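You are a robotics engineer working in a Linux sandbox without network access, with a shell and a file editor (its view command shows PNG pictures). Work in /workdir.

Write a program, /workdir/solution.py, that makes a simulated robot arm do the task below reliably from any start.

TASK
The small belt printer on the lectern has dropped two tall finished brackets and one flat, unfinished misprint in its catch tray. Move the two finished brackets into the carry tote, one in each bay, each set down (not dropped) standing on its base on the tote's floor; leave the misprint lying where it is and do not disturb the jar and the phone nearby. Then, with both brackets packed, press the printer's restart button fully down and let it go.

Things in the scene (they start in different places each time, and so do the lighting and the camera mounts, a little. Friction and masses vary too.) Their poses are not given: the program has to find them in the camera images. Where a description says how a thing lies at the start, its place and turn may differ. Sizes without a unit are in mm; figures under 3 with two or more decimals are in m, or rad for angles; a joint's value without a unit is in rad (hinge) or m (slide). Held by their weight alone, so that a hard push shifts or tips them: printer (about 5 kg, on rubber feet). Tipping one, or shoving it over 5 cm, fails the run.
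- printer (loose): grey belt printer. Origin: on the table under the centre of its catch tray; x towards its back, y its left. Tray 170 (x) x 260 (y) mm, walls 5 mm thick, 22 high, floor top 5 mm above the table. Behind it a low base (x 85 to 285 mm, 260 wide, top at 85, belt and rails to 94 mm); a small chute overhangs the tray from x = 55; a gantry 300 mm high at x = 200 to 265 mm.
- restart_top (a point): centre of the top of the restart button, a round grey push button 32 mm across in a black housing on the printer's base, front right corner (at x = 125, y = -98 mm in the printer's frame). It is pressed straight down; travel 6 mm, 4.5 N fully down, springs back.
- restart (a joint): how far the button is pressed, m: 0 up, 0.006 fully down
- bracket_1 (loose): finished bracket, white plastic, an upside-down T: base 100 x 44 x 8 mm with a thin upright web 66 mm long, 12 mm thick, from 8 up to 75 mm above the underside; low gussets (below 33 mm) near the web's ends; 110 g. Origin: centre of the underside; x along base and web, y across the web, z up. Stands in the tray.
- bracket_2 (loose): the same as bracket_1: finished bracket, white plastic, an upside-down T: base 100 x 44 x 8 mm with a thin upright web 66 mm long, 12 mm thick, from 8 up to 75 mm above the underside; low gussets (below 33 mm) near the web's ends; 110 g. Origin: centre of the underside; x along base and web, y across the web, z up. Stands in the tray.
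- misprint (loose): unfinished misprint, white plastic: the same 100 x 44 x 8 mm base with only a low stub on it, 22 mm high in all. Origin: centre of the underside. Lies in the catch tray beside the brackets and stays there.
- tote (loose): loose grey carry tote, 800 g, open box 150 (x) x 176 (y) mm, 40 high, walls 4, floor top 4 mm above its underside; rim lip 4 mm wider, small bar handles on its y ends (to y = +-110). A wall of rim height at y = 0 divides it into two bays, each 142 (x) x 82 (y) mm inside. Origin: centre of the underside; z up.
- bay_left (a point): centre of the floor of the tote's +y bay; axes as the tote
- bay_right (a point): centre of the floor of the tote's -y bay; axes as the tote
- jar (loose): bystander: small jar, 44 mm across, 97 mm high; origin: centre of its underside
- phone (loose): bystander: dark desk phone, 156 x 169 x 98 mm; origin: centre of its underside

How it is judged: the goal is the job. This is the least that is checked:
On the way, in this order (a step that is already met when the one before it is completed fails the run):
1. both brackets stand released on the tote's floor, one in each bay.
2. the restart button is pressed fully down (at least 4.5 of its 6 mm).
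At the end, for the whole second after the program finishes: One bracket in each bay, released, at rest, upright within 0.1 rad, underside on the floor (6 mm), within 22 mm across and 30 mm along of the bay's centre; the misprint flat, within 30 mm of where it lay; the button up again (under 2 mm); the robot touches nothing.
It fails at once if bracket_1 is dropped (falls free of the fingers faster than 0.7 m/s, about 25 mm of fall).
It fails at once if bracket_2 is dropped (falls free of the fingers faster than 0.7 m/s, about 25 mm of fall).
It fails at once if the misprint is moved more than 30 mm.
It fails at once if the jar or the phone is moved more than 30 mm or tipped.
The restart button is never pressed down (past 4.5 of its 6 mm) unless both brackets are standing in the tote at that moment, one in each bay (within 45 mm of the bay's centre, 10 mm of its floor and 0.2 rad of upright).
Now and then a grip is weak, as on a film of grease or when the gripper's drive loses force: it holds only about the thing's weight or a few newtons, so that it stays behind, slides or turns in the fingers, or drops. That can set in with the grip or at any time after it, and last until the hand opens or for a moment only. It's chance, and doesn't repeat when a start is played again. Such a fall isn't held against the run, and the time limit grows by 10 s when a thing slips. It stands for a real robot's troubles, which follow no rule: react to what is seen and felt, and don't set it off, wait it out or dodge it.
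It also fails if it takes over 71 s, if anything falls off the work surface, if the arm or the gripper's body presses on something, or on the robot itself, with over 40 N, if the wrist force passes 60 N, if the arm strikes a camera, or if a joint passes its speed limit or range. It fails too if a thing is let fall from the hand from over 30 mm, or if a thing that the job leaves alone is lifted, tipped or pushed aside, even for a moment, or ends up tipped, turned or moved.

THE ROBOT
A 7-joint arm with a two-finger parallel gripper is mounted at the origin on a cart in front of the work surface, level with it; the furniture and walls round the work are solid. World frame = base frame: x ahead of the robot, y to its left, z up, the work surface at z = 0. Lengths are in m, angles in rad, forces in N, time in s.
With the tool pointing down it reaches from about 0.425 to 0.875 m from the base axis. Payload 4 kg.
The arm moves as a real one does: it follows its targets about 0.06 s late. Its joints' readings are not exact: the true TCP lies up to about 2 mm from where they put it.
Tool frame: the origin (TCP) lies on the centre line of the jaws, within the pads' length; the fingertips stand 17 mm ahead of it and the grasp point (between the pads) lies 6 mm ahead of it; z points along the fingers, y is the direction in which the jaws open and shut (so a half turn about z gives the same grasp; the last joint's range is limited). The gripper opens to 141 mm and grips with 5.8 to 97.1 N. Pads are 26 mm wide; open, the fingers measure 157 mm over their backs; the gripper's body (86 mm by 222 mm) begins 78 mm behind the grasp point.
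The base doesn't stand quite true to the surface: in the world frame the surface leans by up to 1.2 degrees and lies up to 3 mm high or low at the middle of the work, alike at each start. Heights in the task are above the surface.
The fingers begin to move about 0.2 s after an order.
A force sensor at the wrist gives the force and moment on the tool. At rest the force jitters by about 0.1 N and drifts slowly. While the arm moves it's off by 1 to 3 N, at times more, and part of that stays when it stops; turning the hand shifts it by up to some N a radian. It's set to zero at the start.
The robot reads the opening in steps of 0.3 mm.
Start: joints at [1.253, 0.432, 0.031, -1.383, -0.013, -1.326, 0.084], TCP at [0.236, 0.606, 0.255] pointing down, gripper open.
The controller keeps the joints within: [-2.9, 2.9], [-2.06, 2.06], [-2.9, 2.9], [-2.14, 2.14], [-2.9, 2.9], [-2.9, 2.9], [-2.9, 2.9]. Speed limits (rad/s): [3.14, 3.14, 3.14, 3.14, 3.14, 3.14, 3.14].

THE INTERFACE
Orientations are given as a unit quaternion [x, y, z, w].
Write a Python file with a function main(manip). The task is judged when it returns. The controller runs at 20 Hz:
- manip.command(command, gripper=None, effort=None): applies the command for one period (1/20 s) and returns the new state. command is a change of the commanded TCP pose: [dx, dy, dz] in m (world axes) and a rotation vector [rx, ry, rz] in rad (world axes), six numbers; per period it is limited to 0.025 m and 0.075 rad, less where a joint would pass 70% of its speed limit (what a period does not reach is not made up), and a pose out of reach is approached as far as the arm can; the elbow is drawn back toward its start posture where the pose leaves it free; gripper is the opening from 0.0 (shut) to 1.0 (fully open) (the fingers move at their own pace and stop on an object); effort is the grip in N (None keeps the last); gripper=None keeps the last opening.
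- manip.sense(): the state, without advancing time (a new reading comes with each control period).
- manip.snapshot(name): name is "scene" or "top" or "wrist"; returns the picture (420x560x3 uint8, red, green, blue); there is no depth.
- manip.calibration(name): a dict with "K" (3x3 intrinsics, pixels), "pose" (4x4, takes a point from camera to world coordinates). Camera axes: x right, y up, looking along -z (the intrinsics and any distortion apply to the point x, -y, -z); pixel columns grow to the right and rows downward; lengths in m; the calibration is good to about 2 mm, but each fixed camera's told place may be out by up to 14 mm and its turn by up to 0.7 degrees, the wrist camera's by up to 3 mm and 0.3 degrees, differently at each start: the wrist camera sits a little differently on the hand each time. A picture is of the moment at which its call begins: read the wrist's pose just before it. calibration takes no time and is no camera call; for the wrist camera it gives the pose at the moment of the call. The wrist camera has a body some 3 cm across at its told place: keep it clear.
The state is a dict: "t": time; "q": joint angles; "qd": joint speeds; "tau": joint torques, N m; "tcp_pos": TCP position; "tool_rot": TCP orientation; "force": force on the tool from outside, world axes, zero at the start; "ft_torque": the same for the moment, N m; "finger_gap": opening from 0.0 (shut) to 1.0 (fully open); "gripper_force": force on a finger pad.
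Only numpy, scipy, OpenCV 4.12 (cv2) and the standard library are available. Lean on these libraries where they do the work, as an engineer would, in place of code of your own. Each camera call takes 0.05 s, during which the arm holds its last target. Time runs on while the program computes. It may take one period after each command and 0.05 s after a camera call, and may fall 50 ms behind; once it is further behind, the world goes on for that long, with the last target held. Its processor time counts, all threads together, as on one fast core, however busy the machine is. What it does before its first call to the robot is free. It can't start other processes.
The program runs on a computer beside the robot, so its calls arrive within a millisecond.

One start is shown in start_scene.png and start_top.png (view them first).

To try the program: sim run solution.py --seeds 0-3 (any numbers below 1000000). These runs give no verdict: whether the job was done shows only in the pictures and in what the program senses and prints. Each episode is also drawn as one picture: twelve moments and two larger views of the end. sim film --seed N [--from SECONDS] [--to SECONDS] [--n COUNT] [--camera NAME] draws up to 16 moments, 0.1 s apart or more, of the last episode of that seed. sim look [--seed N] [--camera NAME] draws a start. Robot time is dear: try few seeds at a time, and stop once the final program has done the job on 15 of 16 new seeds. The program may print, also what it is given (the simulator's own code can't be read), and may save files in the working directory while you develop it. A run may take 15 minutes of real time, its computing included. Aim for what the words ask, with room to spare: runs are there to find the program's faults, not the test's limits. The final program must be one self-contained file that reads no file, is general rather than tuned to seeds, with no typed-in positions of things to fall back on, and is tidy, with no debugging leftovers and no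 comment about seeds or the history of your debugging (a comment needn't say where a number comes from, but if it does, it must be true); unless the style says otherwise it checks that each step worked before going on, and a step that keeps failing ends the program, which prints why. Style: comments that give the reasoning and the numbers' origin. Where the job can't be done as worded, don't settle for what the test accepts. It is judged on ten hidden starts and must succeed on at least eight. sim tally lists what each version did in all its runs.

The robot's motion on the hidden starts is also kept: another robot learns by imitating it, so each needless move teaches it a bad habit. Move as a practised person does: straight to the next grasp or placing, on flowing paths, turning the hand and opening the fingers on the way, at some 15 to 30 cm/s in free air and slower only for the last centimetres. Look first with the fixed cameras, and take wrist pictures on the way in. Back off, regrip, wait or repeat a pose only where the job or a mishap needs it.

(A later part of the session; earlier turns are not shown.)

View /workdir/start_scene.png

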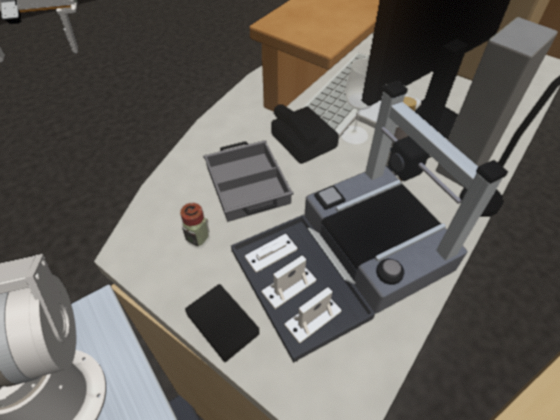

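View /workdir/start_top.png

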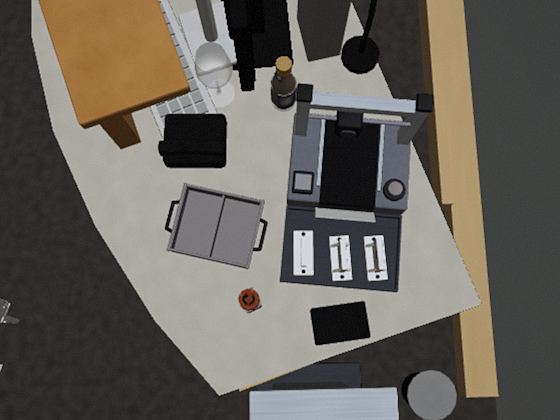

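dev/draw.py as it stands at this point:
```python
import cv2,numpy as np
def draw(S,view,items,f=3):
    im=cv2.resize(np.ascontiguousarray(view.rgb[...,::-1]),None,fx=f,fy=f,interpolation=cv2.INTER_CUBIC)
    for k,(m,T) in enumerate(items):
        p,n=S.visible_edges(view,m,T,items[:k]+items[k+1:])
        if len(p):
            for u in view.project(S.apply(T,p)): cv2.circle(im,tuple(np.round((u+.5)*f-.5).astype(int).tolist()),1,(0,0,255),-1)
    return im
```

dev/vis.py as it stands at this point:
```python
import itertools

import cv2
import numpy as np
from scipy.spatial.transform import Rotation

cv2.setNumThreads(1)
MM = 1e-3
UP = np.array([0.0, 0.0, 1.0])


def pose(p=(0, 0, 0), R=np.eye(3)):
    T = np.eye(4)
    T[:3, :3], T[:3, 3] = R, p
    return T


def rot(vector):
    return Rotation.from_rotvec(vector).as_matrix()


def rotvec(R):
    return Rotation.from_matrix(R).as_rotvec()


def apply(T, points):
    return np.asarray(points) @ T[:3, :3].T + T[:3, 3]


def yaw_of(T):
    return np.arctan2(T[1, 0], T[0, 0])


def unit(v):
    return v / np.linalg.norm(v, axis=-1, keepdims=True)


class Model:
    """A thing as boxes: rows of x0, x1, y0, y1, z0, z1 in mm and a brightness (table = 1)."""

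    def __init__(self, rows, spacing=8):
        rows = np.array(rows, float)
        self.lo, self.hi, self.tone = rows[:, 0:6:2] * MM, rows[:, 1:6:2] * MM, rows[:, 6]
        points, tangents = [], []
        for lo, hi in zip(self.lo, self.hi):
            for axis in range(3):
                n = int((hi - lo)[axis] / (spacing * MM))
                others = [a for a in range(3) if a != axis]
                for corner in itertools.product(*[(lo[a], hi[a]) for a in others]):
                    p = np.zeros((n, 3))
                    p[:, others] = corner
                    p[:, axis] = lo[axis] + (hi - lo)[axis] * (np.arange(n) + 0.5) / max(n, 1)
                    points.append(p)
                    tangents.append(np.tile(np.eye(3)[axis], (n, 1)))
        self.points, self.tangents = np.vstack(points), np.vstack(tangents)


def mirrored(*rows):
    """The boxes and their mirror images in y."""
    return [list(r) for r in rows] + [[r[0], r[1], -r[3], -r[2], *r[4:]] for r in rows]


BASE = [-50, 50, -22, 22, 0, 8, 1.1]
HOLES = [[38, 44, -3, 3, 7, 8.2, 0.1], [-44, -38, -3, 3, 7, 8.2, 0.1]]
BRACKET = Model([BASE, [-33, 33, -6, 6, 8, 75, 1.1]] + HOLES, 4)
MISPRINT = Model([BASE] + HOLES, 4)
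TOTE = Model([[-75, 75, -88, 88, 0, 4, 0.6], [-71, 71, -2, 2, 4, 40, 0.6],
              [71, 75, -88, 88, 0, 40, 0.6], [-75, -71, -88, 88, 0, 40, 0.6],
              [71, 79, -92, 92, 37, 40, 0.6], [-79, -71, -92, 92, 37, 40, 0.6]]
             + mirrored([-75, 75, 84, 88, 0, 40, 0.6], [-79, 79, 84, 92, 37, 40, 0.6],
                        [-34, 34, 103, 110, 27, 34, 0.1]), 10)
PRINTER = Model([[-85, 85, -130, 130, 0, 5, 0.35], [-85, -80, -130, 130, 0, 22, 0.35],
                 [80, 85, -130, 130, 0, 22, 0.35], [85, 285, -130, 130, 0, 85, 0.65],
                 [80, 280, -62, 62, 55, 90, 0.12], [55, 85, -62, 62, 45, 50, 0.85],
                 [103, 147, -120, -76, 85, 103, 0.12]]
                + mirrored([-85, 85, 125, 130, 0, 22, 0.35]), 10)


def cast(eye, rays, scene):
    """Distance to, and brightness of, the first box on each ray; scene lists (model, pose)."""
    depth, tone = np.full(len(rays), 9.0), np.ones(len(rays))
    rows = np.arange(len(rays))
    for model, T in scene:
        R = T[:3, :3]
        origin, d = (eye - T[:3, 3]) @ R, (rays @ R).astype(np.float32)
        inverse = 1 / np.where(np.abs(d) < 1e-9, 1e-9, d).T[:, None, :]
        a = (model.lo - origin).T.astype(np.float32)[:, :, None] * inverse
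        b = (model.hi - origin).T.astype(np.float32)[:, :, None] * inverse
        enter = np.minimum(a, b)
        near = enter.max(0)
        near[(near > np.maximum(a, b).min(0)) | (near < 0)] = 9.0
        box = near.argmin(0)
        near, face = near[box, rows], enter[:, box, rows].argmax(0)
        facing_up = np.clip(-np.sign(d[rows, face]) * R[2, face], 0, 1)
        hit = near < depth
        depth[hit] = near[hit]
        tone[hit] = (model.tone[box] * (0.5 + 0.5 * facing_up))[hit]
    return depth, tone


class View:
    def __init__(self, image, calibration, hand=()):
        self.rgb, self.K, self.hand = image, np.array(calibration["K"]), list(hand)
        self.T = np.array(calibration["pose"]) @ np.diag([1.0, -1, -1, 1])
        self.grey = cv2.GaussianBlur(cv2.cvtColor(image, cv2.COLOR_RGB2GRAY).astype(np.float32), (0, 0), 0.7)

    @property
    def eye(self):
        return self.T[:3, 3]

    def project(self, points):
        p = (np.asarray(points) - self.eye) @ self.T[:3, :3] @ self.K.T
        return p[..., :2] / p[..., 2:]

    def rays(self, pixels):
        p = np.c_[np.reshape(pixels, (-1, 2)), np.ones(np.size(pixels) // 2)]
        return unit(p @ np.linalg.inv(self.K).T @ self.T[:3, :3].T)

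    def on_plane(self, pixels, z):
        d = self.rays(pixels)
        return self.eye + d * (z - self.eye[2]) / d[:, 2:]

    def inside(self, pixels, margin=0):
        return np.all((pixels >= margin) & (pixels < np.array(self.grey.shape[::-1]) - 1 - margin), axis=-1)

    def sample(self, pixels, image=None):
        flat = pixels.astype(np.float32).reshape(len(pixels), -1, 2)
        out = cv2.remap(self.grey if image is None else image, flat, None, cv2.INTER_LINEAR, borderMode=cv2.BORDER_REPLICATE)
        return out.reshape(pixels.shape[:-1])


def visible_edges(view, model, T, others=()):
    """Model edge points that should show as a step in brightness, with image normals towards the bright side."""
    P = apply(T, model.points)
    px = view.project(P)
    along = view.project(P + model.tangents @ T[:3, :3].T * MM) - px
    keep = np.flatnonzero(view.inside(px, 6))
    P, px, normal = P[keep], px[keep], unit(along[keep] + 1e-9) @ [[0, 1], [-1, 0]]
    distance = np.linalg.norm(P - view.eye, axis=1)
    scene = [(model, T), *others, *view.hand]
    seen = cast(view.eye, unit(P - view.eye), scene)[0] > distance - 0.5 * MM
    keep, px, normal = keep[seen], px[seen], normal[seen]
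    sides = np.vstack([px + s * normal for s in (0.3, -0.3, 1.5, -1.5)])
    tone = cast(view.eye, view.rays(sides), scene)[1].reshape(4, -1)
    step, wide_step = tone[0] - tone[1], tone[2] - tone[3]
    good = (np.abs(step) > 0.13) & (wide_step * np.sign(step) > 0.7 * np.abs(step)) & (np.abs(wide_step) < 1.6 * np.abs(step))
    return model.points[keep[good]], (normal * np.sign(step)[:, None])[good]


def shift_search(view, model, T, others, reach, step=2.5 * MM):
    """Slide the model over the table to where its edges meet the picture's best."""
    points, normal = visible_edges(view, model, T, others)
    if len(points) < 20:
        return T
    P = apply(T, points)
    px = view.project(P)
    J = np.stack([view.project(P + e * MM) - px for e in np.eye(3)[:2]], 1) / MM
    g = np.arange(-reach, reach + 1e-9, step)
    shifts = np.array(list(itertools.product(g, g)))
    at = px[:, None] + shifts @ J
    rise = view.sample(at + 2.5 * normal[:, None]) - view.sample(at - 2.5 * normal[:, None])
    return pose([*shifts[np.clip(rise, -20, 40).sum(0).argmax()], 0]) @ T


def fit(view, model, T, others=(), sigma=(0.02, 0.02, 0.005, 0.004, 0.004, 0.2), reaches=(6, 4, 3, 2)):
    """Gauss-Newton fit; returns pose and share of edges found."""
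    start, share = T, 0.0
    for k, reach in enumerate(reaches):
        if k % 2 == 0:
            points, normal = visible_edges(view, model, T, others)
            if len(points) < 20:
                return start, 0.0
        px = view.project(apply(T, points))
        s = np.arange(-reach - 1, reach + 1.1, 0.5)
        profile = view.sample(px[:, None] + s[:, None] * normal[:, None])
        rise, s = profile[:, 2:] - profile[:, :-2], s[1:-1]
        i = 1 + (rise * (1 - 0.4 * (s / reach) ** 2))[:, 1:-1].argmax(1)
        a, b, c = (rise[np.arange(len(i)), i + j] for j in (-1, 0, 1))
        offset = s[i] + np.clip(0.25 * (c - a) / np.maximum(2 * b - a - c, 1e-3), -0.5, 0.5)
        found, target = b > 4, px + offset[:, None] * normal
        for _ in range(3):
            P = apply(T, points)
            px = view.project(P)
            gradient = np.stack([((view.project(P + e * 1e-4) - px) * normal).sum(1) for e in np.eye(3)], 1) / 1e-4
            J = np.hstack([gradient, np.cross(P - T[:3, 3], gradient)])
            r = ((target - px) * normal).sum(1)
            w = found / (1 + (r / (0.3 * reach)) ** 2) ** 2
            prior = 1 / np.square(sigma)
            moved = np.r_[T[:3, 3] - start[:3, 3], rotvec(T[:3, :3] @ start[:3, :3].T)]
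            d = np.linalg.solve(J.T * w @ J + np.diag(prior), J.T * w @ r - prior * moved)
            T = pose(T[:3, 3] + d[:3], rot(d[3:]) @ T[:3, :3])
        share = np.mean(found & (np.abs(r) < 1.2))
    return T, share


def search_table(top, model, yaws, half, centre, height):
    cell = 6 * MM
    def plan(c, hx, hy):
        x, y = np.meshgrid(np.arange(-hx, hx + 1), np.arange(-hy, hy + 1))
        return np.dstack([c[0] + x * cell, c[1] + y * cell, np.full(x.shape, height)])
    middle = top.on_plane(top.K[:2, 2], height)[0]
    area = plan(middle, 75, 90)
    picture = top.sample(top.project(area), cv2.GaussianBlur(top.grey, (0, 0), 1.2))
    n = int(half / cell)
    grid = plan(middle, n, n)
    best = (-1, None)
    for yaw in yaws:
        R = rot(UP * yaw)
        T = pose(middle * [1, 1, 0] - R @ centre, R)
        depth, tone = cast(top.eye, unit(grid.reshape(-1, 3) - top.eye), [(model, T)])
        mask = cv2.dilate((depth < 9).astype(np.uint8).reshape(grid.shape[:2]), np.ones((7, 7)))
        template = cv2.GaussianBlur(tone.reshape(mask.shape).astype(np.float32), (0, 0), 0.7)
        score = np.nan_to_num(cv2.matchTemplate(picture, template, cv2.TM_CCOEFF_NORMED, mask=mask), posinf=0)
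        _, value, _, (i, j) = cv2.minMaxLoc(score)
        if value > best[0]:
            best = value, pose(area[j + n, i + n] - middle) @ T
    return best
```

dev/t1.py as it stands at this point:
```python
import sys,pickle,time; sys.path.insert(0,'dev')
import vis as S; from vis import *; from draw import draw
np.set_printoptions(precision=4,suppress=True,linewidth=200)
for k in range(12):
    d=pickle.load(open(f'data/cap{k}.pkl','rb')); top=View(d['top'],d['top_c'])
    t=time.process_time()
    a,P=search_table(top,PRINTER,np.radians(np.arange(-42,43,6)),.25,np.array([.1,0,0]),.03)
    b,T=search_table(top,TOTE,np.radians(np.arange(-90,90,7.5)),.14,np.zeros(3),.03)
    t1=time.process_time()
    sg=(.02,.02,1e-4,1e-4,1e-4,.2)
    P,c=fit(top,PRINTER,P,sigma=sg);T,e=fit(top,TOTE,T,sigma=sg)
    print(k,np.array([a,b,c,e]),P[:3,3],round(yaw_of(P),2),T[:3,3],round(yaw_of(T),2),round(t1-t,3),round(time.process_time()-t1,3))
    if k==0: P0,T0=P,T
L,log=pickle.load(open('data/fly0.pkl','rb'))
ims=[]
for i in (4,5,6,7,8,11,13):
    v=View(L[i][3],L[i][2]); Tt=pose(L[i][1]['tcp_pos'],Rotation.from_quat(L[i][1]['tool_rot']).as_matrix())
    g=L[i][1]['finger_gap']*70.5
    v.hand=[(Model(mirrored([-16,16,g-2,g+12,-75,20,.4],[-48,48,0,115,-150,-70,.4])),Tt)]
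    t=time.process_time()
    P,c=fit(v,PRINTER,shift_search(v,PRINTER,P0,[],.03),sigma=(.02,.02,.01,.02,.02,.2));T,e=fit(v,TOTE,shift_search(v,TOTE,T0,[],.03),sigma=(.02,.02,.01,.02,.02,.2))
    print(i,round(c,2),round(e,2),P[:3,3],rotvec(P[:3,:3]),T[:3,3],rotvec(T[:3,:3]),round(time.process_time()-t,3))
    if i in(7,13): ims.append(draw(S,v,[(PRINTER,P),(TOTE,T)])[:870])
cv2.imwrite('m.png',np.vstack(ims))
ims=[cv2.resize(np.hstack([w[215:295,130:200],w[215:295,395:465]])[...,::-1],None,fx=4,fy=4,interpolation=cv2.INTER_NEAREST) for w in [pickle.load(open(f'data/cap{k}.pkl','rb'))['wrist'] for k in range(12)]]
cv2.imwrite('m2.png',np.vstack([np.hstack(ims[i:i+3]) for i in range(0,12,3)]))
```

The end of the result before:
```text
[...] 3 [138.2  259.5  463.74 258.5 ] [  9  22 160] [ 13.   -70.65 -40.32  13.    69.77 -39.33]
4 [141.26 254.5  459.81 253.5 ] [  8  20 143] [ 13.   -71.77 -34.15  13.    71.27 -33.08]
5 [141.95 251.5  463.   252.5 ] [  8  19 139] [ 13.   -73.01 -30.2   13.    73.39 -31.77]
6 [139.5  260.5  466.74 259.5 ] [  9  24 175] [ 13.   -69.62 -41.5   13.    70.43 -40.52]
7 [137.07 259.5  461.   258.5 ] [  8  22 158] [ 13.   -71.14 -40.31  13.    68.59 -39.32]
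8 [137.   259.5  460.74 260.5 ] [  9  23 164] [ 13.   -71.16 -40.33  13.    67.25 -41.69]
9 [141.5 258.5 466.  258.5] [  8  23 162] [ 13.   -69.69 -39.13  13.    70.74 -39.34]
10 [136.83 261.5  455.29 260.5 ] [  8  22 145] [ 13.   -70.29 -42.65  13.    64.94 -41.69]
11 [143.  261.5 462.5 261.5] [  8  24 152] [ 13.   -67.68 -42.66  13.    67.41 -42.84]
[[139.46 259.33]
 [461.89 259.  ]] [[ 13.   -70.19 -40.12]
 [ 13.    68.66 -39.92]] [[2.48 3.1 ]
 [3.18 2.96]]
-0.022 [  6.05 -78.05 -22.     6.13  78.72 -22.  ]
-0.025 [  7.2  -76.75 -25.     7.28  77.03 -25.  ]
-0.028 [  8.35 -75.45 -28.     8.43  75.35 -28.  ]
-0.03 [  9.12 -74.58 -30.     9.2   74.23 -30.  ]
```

```bash
cd /workdir; python3 - <<'E'
s=open('dev/vis.py').read()
a=s.index('HOLES =');b=s.index('def cast')
s=s[:a]+'''HOLES = [[39, 45, -3, 3, 7, 8.2, 0.1], [-45, -39, -3, 3, 7, 8.2, 0.1]]
BRACKET = Model([BASE, [-33, 33, -6, 6, 8, 75, 1.1]] + HOLES, 4)
MISPRINT = Model([BASE] + HOLES, 4)
TOTE = Model([[-75, 75, -88, 88, 0, 4, 0.6], [-71, 71, -2, 2, 4, 40, 0.6],
              [71, 75, -88, 88, 0, 40, 0.6], [-75, -71, -88, 88, 0, 40, 0.6],
              [71, 77, -91, 91, 37, 40, 0.6], [-77, -71, -91, 91, 37, 40, 0.6]]
             + mirrored([-75, 75, 84, 88, 0, 40, 0.6], [-77, 77, 84, 91, 37, 40, 0.6],
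                        [-32, 32, 102, 109, 34, 38, 0.1]), 10)
PRINTER = Model([[-85, 85, -130, 130, 0, 5, 0.35], [-85, -80, -130, 130, 0, 22, 0.35],
                 [80, 85, -130, 130, 0, 22, 0.35], [86, 285, -129, 129, 0, 83, 0.65],
                 [82, 280, -60, 60, 55, 88, 0.12], [55, 85, -70, 70, 42, 45, 0.85],
                 [104, 146, -119, -77, 83, 100, 0.12]]
                + mirrored([-85, 85, 125, 130, 0, 22, 0.35]), 10)


'''+s[b:s.index('def search_table')]
s+='''
LEVEL = (0.02, 0.02, 1e-4, 1e-4, 1e-4, 0.2)


def search_table(top, model, yaws, centre, half, candidates):
    cell, height = 6 * MM, 0.03
    middle = top.on_plane(top.K[:2, 2], height)[0]

    def plan(nx, ny):
        x, y = np.meshgrid(np.arange(-nx, nx + 1), np.arange(-ny, ny + 1))
        return middle + cell * np.dstack([x, y, 0 * x])

    area, n = plan(70, 85), int(half / cell)
    picture = top.sample(top.project(area), cv2.GaussianBlur(top.grey, (0, 0), 1.2))
    start = pose(middle * [1, 1, 0] - centre)
    depth, tone = cast(top.eye, unit(plan(n, n).reshape(-1, 3) - top.eye), [(model, start)])
    template = cv2.GaussianBlur(tone.reshape(2 * n + 1, -1).astype(np.float32), (0, 0), 0.7)
    mask = cv2.dilate((depth < 9).astype(np.uint8).reshape(template.shape), np.ones((7, 7)))
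    scores = []
    for yaw in yaws:
        M = cv2.getRotationMatrix2D((n, n), -np.degrees(yaw), 1)
        t, m = (cv2.warpAffine(a, M, a.shape) for a in (template, mask))
        scores.append(np.nan_to_num(cv2.matchTemplate(picture, t, cv2.TM_CCOEFF_NORMED, mask=m), posinf=0))
    scores, found = np.array(scores), []
    for _ in range(candidates):
        k, j, i = np.unravel_index(scores.argmax(), scores.shape)
        scores[:, max(j - 8, 0):j + 9, max(i - 8, 0):i + 9] = -1
        R = rot(UP * yaws[k])
        found.append(fit(top, model, pose(area[j + n, i + n] * [1, 1, 0] - R @ centre, R), sigma=LEVEL))
    return max(found, key=lambda f: f[1])


def find_parts(top, printer):
    x, y = np.meshgrid(np.arange(-80, 53), np.arange(-125, 126))
    plan = top.sample(top.project(apply(printer, np.dstack([x, y, 0 * x + 13]) * MM)))
    dark, white = np.percentile(plan, [30, 90])
    mask = cv2.morphologyEx((plan > (dark + white) / 2).astype(np.uint8), cv2.MORPH_OPEN, np.ones((3, 3)))
    points = np.c_[x[mask > 0], y[mask > 0]].astype(np.float32)
    # Try a base-sized rectangle, with a dark margin, at each place and turn.
    scores, yaws = [], np.radians(np.arange(-30, 31, 3))
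    box = np.zeros((121, 121), np.float32)
    box[33:88, 5:116], box[38:83, 10:111] = -1, 1
    for yaw in yaws:
        kernel = cv2.warpAffine(box, cv2.getRotationMatrix2D((60, 60), -np.degrees(yaw), 1), box.shape)
        scores.append(cv2.filter2D(mask.astype(np.float32), -1, kernel, borderType=cv2.BORDER_CONSTANT))
    scores, parts = np.array(scores), []
    for _ in range(3):
        k, j, i = np.unravel_index(scores.argmax(), scores.shape)
        if scores[k, j, i] < 1500:
            raise Failure("cannot see three parts in the tray")
        scores[:, max(j - 50, 0):j + 51] = 0
        parts.append(printer @ pose(np.array([x[j, i], y[j, i], 5]) * MM, rot(UP * yaws[k])))
    return parts


def which_is_misprint(scene, printer, parts):
    corners = scene.project(apply(printer, list(itertools.product((-0.085, 0.05), (-0.13, 0.13), (0, 0.08)))))
    (u0, v0), (u1, v1) = corners.min(0).astype(int), corners.max(0).astype(int)
    pixels = np.dstack(np.meshgrid(np.arange(u0, u1), np.arange(v0, v1)))
    around = np.dstack(np.meshgrid(np.arange(u0 - 30, u1 + 30), np.arange(v0 - 30, v1 + 30)))
    rays, picture, scores = scene.rays(pixels), scene.sample(around), []
    for k in range(3):
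        things = [(MISPRINT if i == k else BRACKET, T) for i, T in enumerate(parts)]
        tone = cast(scene.eye, rays, [(PRINTER, printer), *things])[1]
        drawn = cv2.GaussianBlur(tone.reshape(pixels.shape[:2]).astype(np.float32), (0, 0), 1.2)
        scores.append(cv2.matchTemplate(picture, drawn, cv2.TM_CCOEFF_NORMED).max())
    print(np.round(scores,3))
    return int(np.argmax(scores))


def find_jar(top):
    r, g, b = cv2.GaussianBlur(top.rgb, (0, 0), 1).astype(np.float32).transpose(2, 0, 1)
    red = cv2.morphologyEx(((r > 1.75 * g) & (r > g + 35)).astype(np.uint8), cv2.MORPH_CLOSE, np.ones((7, 7)))
    _, _, stats, centres = cv2.connectedComponentsWithStats(red)
    size = 44 * MM * top.K[0, 0] / (top.eye[2] - 0.097)
    misfit = np.abs(stats[:, 2:4] / size - 1).sum(1) + np.abs(stats[:, 4] / size ** 2 - np.pi / 4)
    if misfit.min() > 1:
        return None
    return pose(top.on_plane(centres[misfit.argmin()], 0.097)[0] * [1, 1, 0])


class Failure(Exception):
    pass
'''
open('dev/vis.py','w').write(s)
E
cat > dev/t3.py <<'E'
import sys,pickle,time; sys.path.insert(0,'dev')
import vis as S; from vis import *; from draw import draw
np.set_printoptions(precision=3,suppress=True,linewidth=200)
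ims=[]
for k in range(12):
    d=pickle.load(open(f'data/cap{k}.pkl','rb')); top=View(d['top'],d['top_c']);sc=View(d['scene'],d['scene_c'])
    t=time.process_time()
    P,a=search_table(top,PRINTER,np.radians(np.arange(-45,46,5)),np.array([.1,0,0]),.24,1)
    T,b=search_table(top,TOTE,np.radians(np.arange(-90,90,7.5)),np.zeros(3),.13,3)
    t1=time.process_time()
    parts=find_parts(top,P);m=which_is_misprint(sc,P,parts);J=find_jar(top)
    print(k,np.array([a,b]),P[:3,3],round(yaw_of(P),2),T[:3,3],round(yaw_of(T),2),J[:2,3],round(t1-t,3),round(time.process_time()-t1,3))
    ims.append(draw(S,top,[(PRINTER,P),(TOTE,T)]+[(MISPRINT if i==m else BRACKET,p) for i,p in enumerate(parts)],2))
    cv2.circle(ims[-1],tuple((top.project(parts[m][:3,3])*2).astype(int).tolist()),8,(0,255,0),2);ims[-1]=ims[-1][240:660,200:880]
cv2.imwrite('m.png',np.vstack([np.hstack(ims[i:i+3]) for i in range(0,12,3)]))
E
OMP_NUM_THREADS=1 python3 dev/t3.py
```

View /workdir/m.png

```text
[0.728 0.654 0.644]
0 [0.79  0.855] [ 0.513 -0.062  0.   ] -0.18 [0.552 0.197 0.   ] -0.3 [0.354 0.092] 0.331 0.277
[0.717 0.654 0.659]
1 [0.788 0.964] [ 0.483 -0.026 -0.   ] -0.08 [0.479 0.348 0.   ] 0.19 [0.398 0.191] 0.329 0.289
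[0.857 0.798 0.789]
2 [0.841 0.966] [ 0.514 -0.035  0.   ] -0.03 [0.501 0.315 0.   ] -0.24 [0.347 0.165] 0.332 0.272
[0.701 0.647 0.647]
3 [0.84  0.981] [ 0.469 -0.028  0.   ] 0.13 [0.488 0.291 0.   ] -0.35 [0.401 0.142] 0.323 0.292
[0.871 0.789 0.774]
4 [0.735 0.97 ] [ 0.511 -0.038 -0.   ] -0.16 [0.41  0.251 0.   ] 0.17 [0.363 0.091] 0.326 0.239
[0.778 0.698 0.703]
5 [0.83  0.918] [ 0.489 -0.032 -0.   ] 0.01 [0.478 0.285 0.   ] -0.14 [0.382 0.12 ] 0.228 0.221
[0.774 0.703 0.705]
6 [0.815 0.392] [0.467 0.012 0.   ] 0.13 [ 0.406  0.267 -0.   ] 0.44 [0.309 0.141] 0.221 0.204
[0.813 0.729 0.727]
7 [0.799 0.94 ] [ 0.508 -0.018  0.   ] -0.09 [0.48 0.32 0.  ] 0.0 [0.377 0.096] 0.229 0.204
[0.713 0.647 0.644]
8 [0.782 0.897] [ 0.479 -0.066  0.   ] -0.01 [0.485 0.303 0.   ] 0.53 [0.362 0.073] 0.225 0.215
[0.715 0.647 0.66 ]
9 [0.811 0.864] [ 0.461 -0.017  0.   ] 0.2 [0.529 0.311 0.   ] 0.17 [0.367 0.152] 0.228 0.213
[0.813 0.757 0.759]
10 [0.781 0.965] [ 0.521 -0.06  -0.   ] -0.13 [0.467 0.285 0.   ] 0.36 [0.336 0.132] 0.216 0.199
[0.855 0.752 0.764]
11 [0.816 0.864] [ 0.502 -0.006  0.   ] -0.26 [0.463 0.266 0.   ] -0.18 [0.392 0.107] 0.218 0.175
```

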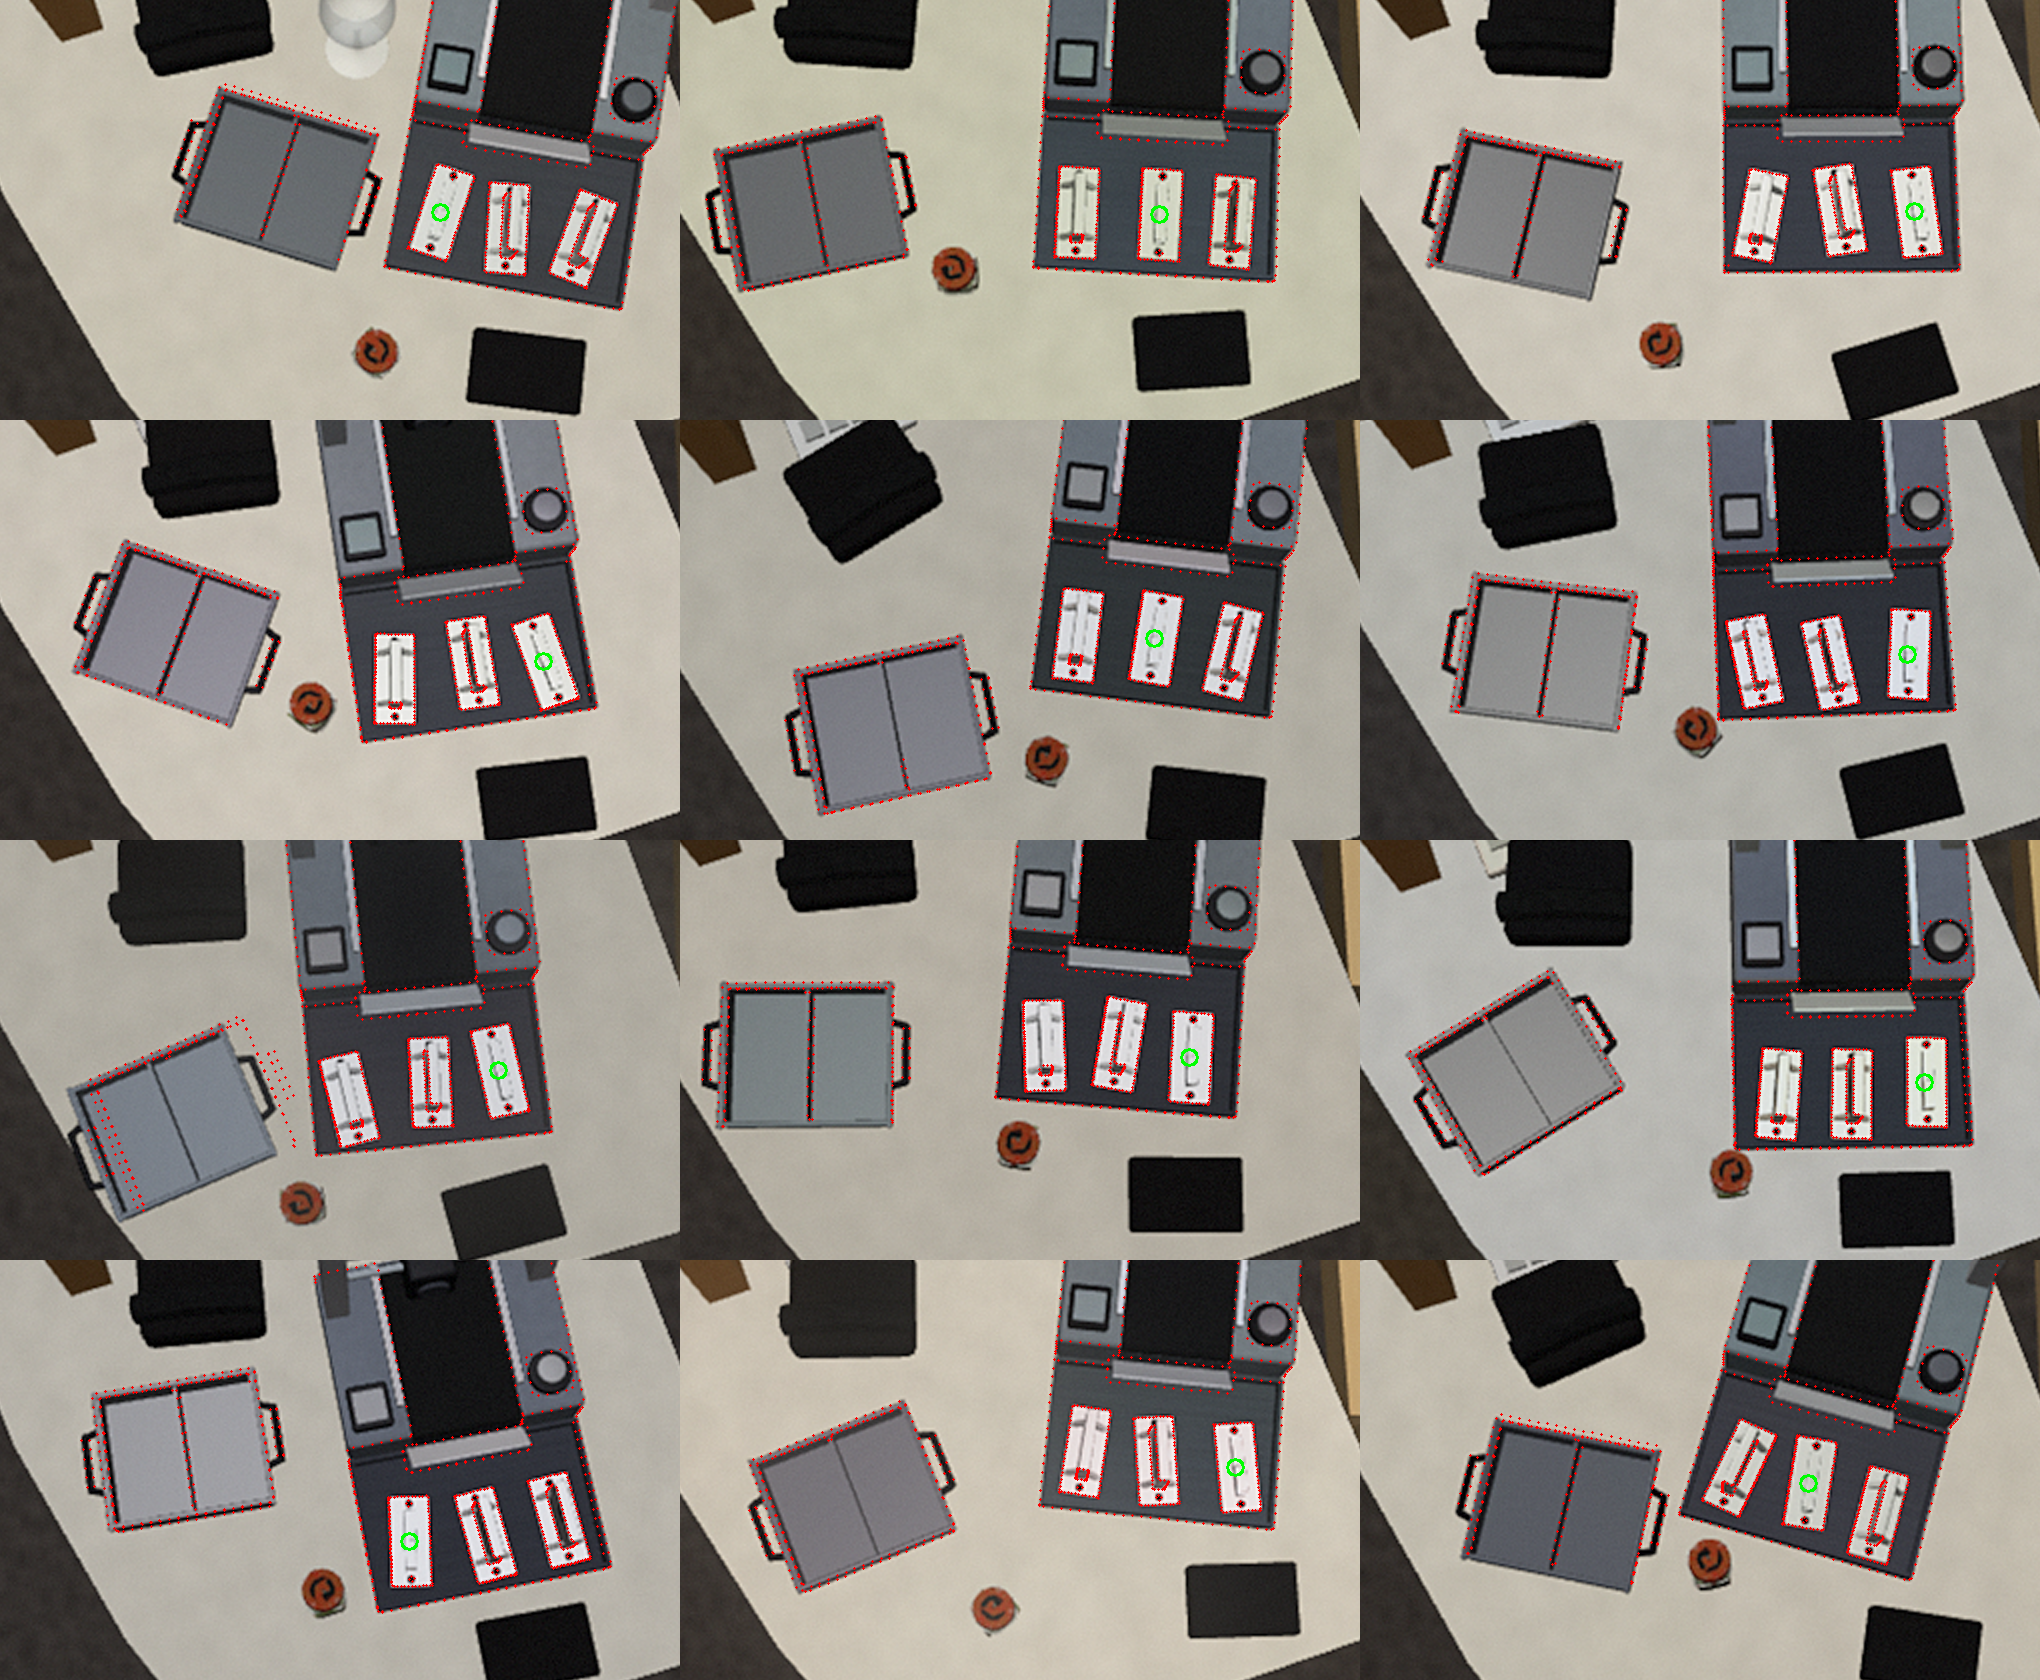

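```bash
cd /workdir; python3 - <<'E'
s=open('dev/vis.py').read()
s=s.replace("good = (np.abs(step) > 0.13) & (wide_step * np.sign(step) > 0.7 * np.abs(step)) & (np.abs(wide_step) < 1.6 * np.abs(step))","good = (np.abs(step) > 0.13) & (wide_step * np.sign(step) > 0.13) & (np.abs(wide_step) < 1.6 * np.abs(step))")
s=s.replace("""        found.append(fit(top, model, pose(area[j + n, i + n] * [1, 1, 0] - R @ centre, R), sigma=LEVEL))""","""        T = pose(area[j + n, i + n] * [1, 1, 0] - R @ centre, R)
        for _ in range(2):
            T, share = fit(top, model, shift_search(top, model, T, (), 0.03), sigma=LEVEL)
        found.append((T, share))""")
s=s.replace("    print(np.round(scores,3))\n","")
s=s.replace("rise = view.sample(at + 2.5 * normal[:, None]) - view.sample(at - 2.5 * normal[:, None])","rise = view.sample(at + 1.5 * normal[:, None]) - view.sample(at - 1.5 * normal[:, None])")
s=s.replace("    points = np.c_[x[mask > 0], y[mask > 0]].astype(np.float32)\n","")
open('dev/vis.py','w').write(s)
E
cat > dev/mot.py <<'E'

DT = 0.05
DOWN = np.diag([1.0, -1.0, -1.0])
FULL_OPENING = 0.141
PAD_MARKS = np.array([[11.2, -72.2, -35.4], [11.2, 72.2, -35.4]]) * MM


class Arm:
    def __init__(self, manip):
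        self.manip = manip
        self.state = manip.sense()
        self.target = self.goal = self.tcp
        self.strokes, self.opening, self.effort = [], None, None
        self.camera_shift = np.zeros(3)

    @property
    def tcp(self):
        return pose(self.state["tcp_pos"], Rotation.from_quat(self.state["tool_rot"]).as_matrix())

    @property
    def gap(self):
        return self.state["finger_gap"] * FULL_OPENING

    @property
    def force(self):
        return np.array(self.state["force"])

    @property
    def remaining(self):
        return max([len(s) for s in self.strokes], default=0) * DT

    def add(self, goal, duration, delay=0.0, ramp=0.5, bow=np.zeros(3)):
        n = max(int(np.ceil(duration / DT)), 1)
        u = (np.arange(n) + 0.5) / n
        speed = np.sin(np.pi / 2 * np.minimum(np.minimum(u, 1 - u) / ramp, 1)) ** 1.5
        s = np.r_[0, np.cumsum(speed) / speed.sum()]
        turn = rotvec(goal[:3, :3] @ self.goal[:3, :3].T)
        path = np.outer(s, np.r_[goal[:3, 3] - self.goal[:3, 3], turn])
        path[:, :3] += np.outer(np.sin(np.pi * s), bow)
        self.strokes.append([np.zeros(6)] * int(round(delay / DT)) + list(np.diff(path, axis=0)))
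        self.goal = goal

    def move(self, goal, speed=0.27, overlap=0.0, bow=np.zeros(3)):
        length = np.hypot(np.linalg.norm(goal[:3, 3] - self.goal[:3, 3]), 2 * np.linalg.norm(bow))
        angle = np.linalg.norm(rotvec(goal[:3, :3] @ self.goal[:3, :3].T))
        cruise = max(length / speed, angle / 0.9)
        ramp = np.clip(1.1 * cruise, 0.2, 0.5)
        duration = max(cruise + 0.89 * ramp, 2 * ramp)
        self.add(goal, duration, max(self.remaining - overlap, 0), ramp / duration, bow)

    def step(self):
        d = sum((s.pop(0) for s in self.strokes), np.zeros(6))
        self.strokes = [s for s in self.strokes if s]
        R = rot(d[3:]) @ self.target[:3, :3]
        if not self.strokes:
            R = rot(np.clip(rotvec(self.goal[:3, :3] @ R.T), -0.01, 0.01)) @ R
        d[3:] = rotvec(R @ self.target[:3, :3].T)
        self.target = pose(self.target[:3, 3] + d[:3], R)
        gripper = None if self.opening is None else self.opening / FULL_OPENING
        self.state = self.manip.command(d, gripper=gripper, effort=self.effort)

    def run(self, until=0.0, check=None):
        while self.remaining > until + 1e-6:
            self.step()
            if check:
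                check()

    def wait(self, seconds):
        for _ in range(round(seconds / DT)):
            self.step()

    def halt(self):
        self.strokes, self.goal = [], self.target

    def nudge(self, d):
        self.add(pose(d) @ self.goal, DT)
        self.step()

    def look(self, name="wrist"):
        self.state = self.manip.sense()
        calibration = self.manip.calibration(name)
        view = View(self.manip.snapshot(name), calibration)
        view.tcp = self.tcp
        if name == "wrist":
            view.T[:3, 3] += view.tcp[:3, :3] @ self.camera_shift
            g = self.gap / 2 / MM
            view.hand = [(Model(mirrored([-15, 15, g - 1, g + 12, -75, 19, np.nan], [-46, 46, 0, 115, -150, -68, np.nan]), 1e3), view.tcp)]
        return view

    def calibrate_camera(self):
        view = self.look()
        white = cv2.morphologyEx((view.rgb.min(2) > 243).astype(np.uint8), cv2.MORPH_OPEN, np.ones((7, 5)))
        _, labels, stats, centres = cv2.connectedComponentsWithStats(white)
        A, b = np.zeros((3, 3)), np.zeros(3)
        for mark in apply(view.tcp, PAD_MARKS):
            k = np.linalg.norm(centres - view.project(mark) - [0, 11], axis=1).argmin()
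            if not 6 <= stats[k, 2] <= 11:
                return
            top = stats[k, 1]
            ray = view.rays([np.nonzero(labels[top:top + 8] == k)[1].mean(), top - 0.5])[0]
            across = np.eye(3) - np.outer(ray, ray)
            A, b = A + across, b + across @ (mark - view.eye)
        shift = view.tcp[:3, :3].T @ np.linalg.solve(A, b)
        if np.linalg.norm(shift) < 6 * MM:
            self.camera_shift = shift


GRIP_Z, HOVER, OPENING, GRIP = 0.053, 0.075, 0.046, 40.0


def hand_over(T, height, near):
    yaw = yaw_of(T)
    yaw -= np.pi * np.round((yaw - near) / np.pi)
    return pose(T[:3, 3] + UP * height, rot(UP * yaw) @ DOWN)


def lifted(T, dz):
    return pose(UP * dz) @ T


def P(*a):
    print(*[np.round(np.r_[x[:3,3]*1e3,np.degrees(rotvec(x[:3,:3]))],1).tolist() if np.shape(x)==(4,4) else np.round(x,3) if not isinstance(x,str) else x for x in a])


def main(manip):
    arm = Arm(manip)
    arm.calibrate_camera()
    top, scene = arm.look("top"), arm.look("scene")
    printer, a = search_table(top, PRINTER, np.radians(np.arange(-45, 46, 5)), np.array([.1, 0, 0]), .24, 1)
    tote, b = search_table(top, TOTE, np.radians(np.arange(-90, 90, 7.5)), np.zeros(3), .13, 3)
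    parts = find_parts(top, printer)
    misprint = parts.pop(which_is_misprint(scene, printer, parts))
    jar = find_jar(top)
    parts.sort(key=lambda T: np.linalg.norm(T[:3, 3] - tote[:3, 3]))
    P(arm.camera_shift*1e3,printer,a,tote,b,jar)
    for k in range(2):
        arm.opening, arm.effort = OPENING, GRIP
        arm.move(hand_over(parts[k], GRIP_Z + HOVER, 0), overlap=0.3)
        if k == 0:
            arm.run(0.7)
            v = arm.look()
            new, a = fit(v, PRINTER, shift_search(v, PRINTER, printer, (), 0.035))
            D = pose(new[:3,3]-printer[:3,3])
            P('printer', new, a)
            printer, tote, misprint, jar, parts = new, D @ tote, D @ misprint, D @ jar, [D @ p for p in parts]
            arm.add(hand_over(parts[k], GRIP_Z + HOVER, 0), arm.remaining)
            arm.step()
            tote, b = fit(v, TOTE, shift_search(v, TOTE, tote, (), 0.015)); P('tote', tote, b)
        arm.run(0.15)
        v = arm.look()
        others = [(PRINTER, printer), (MISPRINT, misprint), (BRACKET, parts[1 - k])]
        T, a = fit(v, BRACKET, shift_search(v, BRACKET, parts[k], others, 0.012), others)
        P('bracket', parts[k], T, a)
        arm.add(hand_over(T, GRIP_Z + HOVER, 0), 0.35)
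        arm.move(hand_over(T, GRIP_Z, 0), 0.17, overlap=0.35)
        arm.run(0.1)
        arm.opening = 0
        arm.run()
        for i in range(20):
            arm.step()
            if arm.state['gripper_force'] > 0.6 * GRIP: break
        grip = np.linalg.inv(arm.tcp) @ T
        bay = tote @ pose([0, 0.043 * (1 - 2 * k), 0.004])
        arm.move(lifted(arm.goal, 0.06), 0.17)
        arm.run(0.2)
        v = arm.look()
        T, a = fit(v, BRACKET, v.tcp @ grip, others); P('held', grip, np.linalg.inv(v.tcp) @ T, a)
        arm.move(hand_over(bay, GRIP_Z + 0.06, 0), overlap=0.2)
        arm.run(0.15)
        v = arm.look()
        T, a = fit(v, BRACKET, v.tcp @ grip, [(TOTE, tote)]); P('held', grip, np.linalg.inv(v.tcp) @ T, a)
        tote, b = fit(v, TOTE, tote, [(BRACKET, T)] + [(BRACKET, parts[0])] * k); P('tote', tote, b)
        bay = tote @ pose([0, 0.043 * (1 - 2 * k), 0.004])
        arm.add(hand_over(bay, GRIP_Z + 0.06, 0), 0.3)
        arm.move(hand_over(bay, GRIP_Z + 0.008, 0), 0.15, overlap=0.25)
        arm.run(0.1)
        f0 = arm.force
        for i in range(25):
            arm.nudge(-UP * 0.001)
            if (arm.force - f0)[2] > 4: break
        arm.halt()
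        P('touch', bay, arm.tcp @ grip)
        parts[k] = arm.tcp @ grip
        arm.opening = OPENING
        while arm.gap < 0.022: arm.step()
        arm.move(lifted(arm.goal, HOVER), 0.2)
        arm.run(0.25)
        v = arm.look()
        T, a = fit(v, BRACKET, parts[k], [(TOTE, tote)]); P('placed', T, a)
    R = rot(UP * yaw_of(printer)) @ rot([0, -0.21, 0]) @ DOWN
    def at(h): return pose(apply(printer, [0.123, -0.098, 0.111]) + UP * h - R @ [-0.011, 0, 0.017], R)
    arm.opening = 0
    arm.move(at(0.035), overlap=0.25)
    arm.run(0.3)
    v = arm.look(); new, a = fit(v, PRINTER, printer); P('printer', new, a)
    arm.move(at(0.006), 0.1, overlap=0.3)
    arm.run(0.05)
    f0 = arm.force
    for i in range(45):
        arm.nudge(-UP * 0.0006)
        if (arm.force - f0)[2] > 10: break
    arm.wait(0.2)
    arm.move(lifted(arm.goal, 0.04), 0.15)
    arm.run()
E
cat > dev/harness.py <<'E'

_main = main
def main(manip):
    import pickle, time, traceback
    log, shots = [], []
    class W:
        def sense(s): return manip.sense()
        def calibration(s, n): return manip.calibration(n)
        def snapshot(s, n):
            st, c = manip.sense(), manip.calibration(n); im = manip.snapshot(n); shots.append((n, st, c, im)); return im
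        def command(s, d, gripper=None, effort=None):
            if 'tamper' in globals(): d, gripper, effort = tamper(manip, d, gripper, effort)
            st = manip.command(d, gripper=gripper, effort=effort); log.append((np.array(d), gripper, st)); return st
    try: _main(W())
    except Exception: print(traceback.format_exc())
    finally:
        name = '/workdir/data/run_%d.pkl' % (time.time() * 1000 % 1e8)
        pickle.dump((shots, log), open(name, 'wb')); print(name)
E
OMP_NUM_THREADS=1 python3 dev/t3.py; cat dev/vis.py dev/mot.py dev/harness.py > dev/try.py; sim run dev/try.py --seeds 0
```

```text
0 [0.786 0.98 ] [ 0.513 -0.062  0.   ] -0.18 [0.546 0.199 0.   ] -0.3 [0.354 0.092] 0.362 0.211
1 [0.789 0.978] [ 0.483 -0.026 -0.   ] -0.08 [0.479 0.348 0.   ] 0.19 [0.398 0.191] 0.397 0.271
2 [0.845 0.968] [ 0.514 -0.035  0.   ] -0.03 [0.5   0.314 0.   ] -0.23 [0.347 0.165] 0.39 0.253
3 [0.823 0.969] [ 0.469 -0.028  0.   ] 0.14 [0.488 0.29  0.   ] -0.35 [0.401 0.142] 0.459 0.23
4 [0.732 0.978] [ 0.511 -0.038 -0.   ] -0.16 [0.411 0.251 0.   ] 0.17 [0.363 0.091] 0.353 0.189
5 [0.833 0.916] [ 0.489 -0.032 -0.   ] 0.01 [0.478 0.285 0.   ] -0.15 [0.382 0.12 ] 0.362 0.223
6 [0.812 0.972] [0.467 0.012 0.   ] 0.13 [0.395 0.287 0.   ] 0.44 [0.309 0.141] 0.404 0.229
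7 [0.8   0.952] [ 0.508 -0.018  0.   ] -0.09 [0.479 0.32  0.   ] 0.0 [0.377 0.096] 0.367 0.22
8 [0.775 0.89 ] [ 0.479 -0.066  0.   ] -0.01 [0.485 0.303 0.   ] 0.53 [0.362 0.073] 0.381 0.257
9 [0.822 0.858] [ 0.461 -0.017  0.   ] 0.2 [0.529 0.311 0.   ] 0.17 [0.367 0.152] 0.398 0.221
10 [0.782 0.976] [ 0.521 -0.06  -0.   ] -0.13 [0.467 0.285 0.   ] 0.36 [0.336 0.132] 0.449 0.218
11 [0.816 0.933] [ 0.502 -0.006  0.   ] -0.26 [0.457 0.267 0.   ] -0.18 [0.392 0.107] 0.45 0.243
seed 0: ran (23.03 s, 0.33 s of it while the program computed)
  peaks (forces smoothed over 0.04 s; joint_speed as a share of its limit): {'wrist_N': 16.33, 'joint_speed': 0.23}
  printed:
    [ 1.436 -0.396 -0.302] [512.9, -62.0, 0.0, 0.0, -0.0, -10.3] 0.786 [546.3, 198.9, 0.0, 0.0, 0.0, -17.2] 0.98 [354.0, 92.3, 0.0, 0.0, 0.0, 0.0]
    printer [506.8, -58.4, 2.0, 0.0, -0.0, -10.1] 0.691
    tote [537.7, 200.6, 7.0, 0.1, 0.0, -16.8] 0.758
    bracket [487.8, -50.9, 7.0, 0.0, -0.0, -4.3] [488.0, -51.1, 4.4, -0.0, -0.0, -4.6] 0.878
    held [1.0, -1.1, 51.8, -179.9, -0.1, 0.5] [1.6, -0.7, 51.3, -179.9, -0.5, 0.5] 0.82
    held [1.0, -1.1, 51.8, -179.9, -0.1, 0.5] [1.1, -0.2, 52.4, -179.9, -0.1, 0.5] 0.75
    tote [537.4, 202.2, 3.4, 0.1, -0.0, -16.8] 0.896
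    touch [549.8, 243.3, 7.5, 0.1, -0.0, -16.8] [550.7, 243.0, 4.0, -0.0, -0.2, -16.8]
    placed [550.3, 243.2, 1.7, 0.0, -0.2, -16.9] 0.935
    bracket [476.9, -133.3, 7.0, 0.0, -0.0, -22.3] [478.6, -133.7, 4.1, -0.0, -0.0, -21.0] 0.877
    held [0.1, -1.9, 52.9, -180.0, 0.2, 0.3] [0.4, -0.4, 52.3, -180.0, 0.2, 0.3] 0.837
    held [0.1, -1.9, 52.9, -180.0, 0.2, 0.3] [0.0, -0.4, 53.5, 180.0, -0.0, -0.3] 0.875
    tote [537.5, 202.0, 5.3, 0.1, -0.0, -16.8] 0.88
    touch [525.1, 160.8, 9.2, 0.1, -0.0, -16.8] [525.1, 162.4, 3.2, -0.1, -0.0, -16.5]
    placed [524.3, 161.7, 1.9, -0.0, -0.0, -16.5] 0.891
    printer [503.5, -59.4, 6.5, 0.1, -0.1, -9.8] 0.517
    /workdir/data/run_15486448.pkl
seed 0 drawn, picture: /workdir/pics/film_16_0.png
1 run
```

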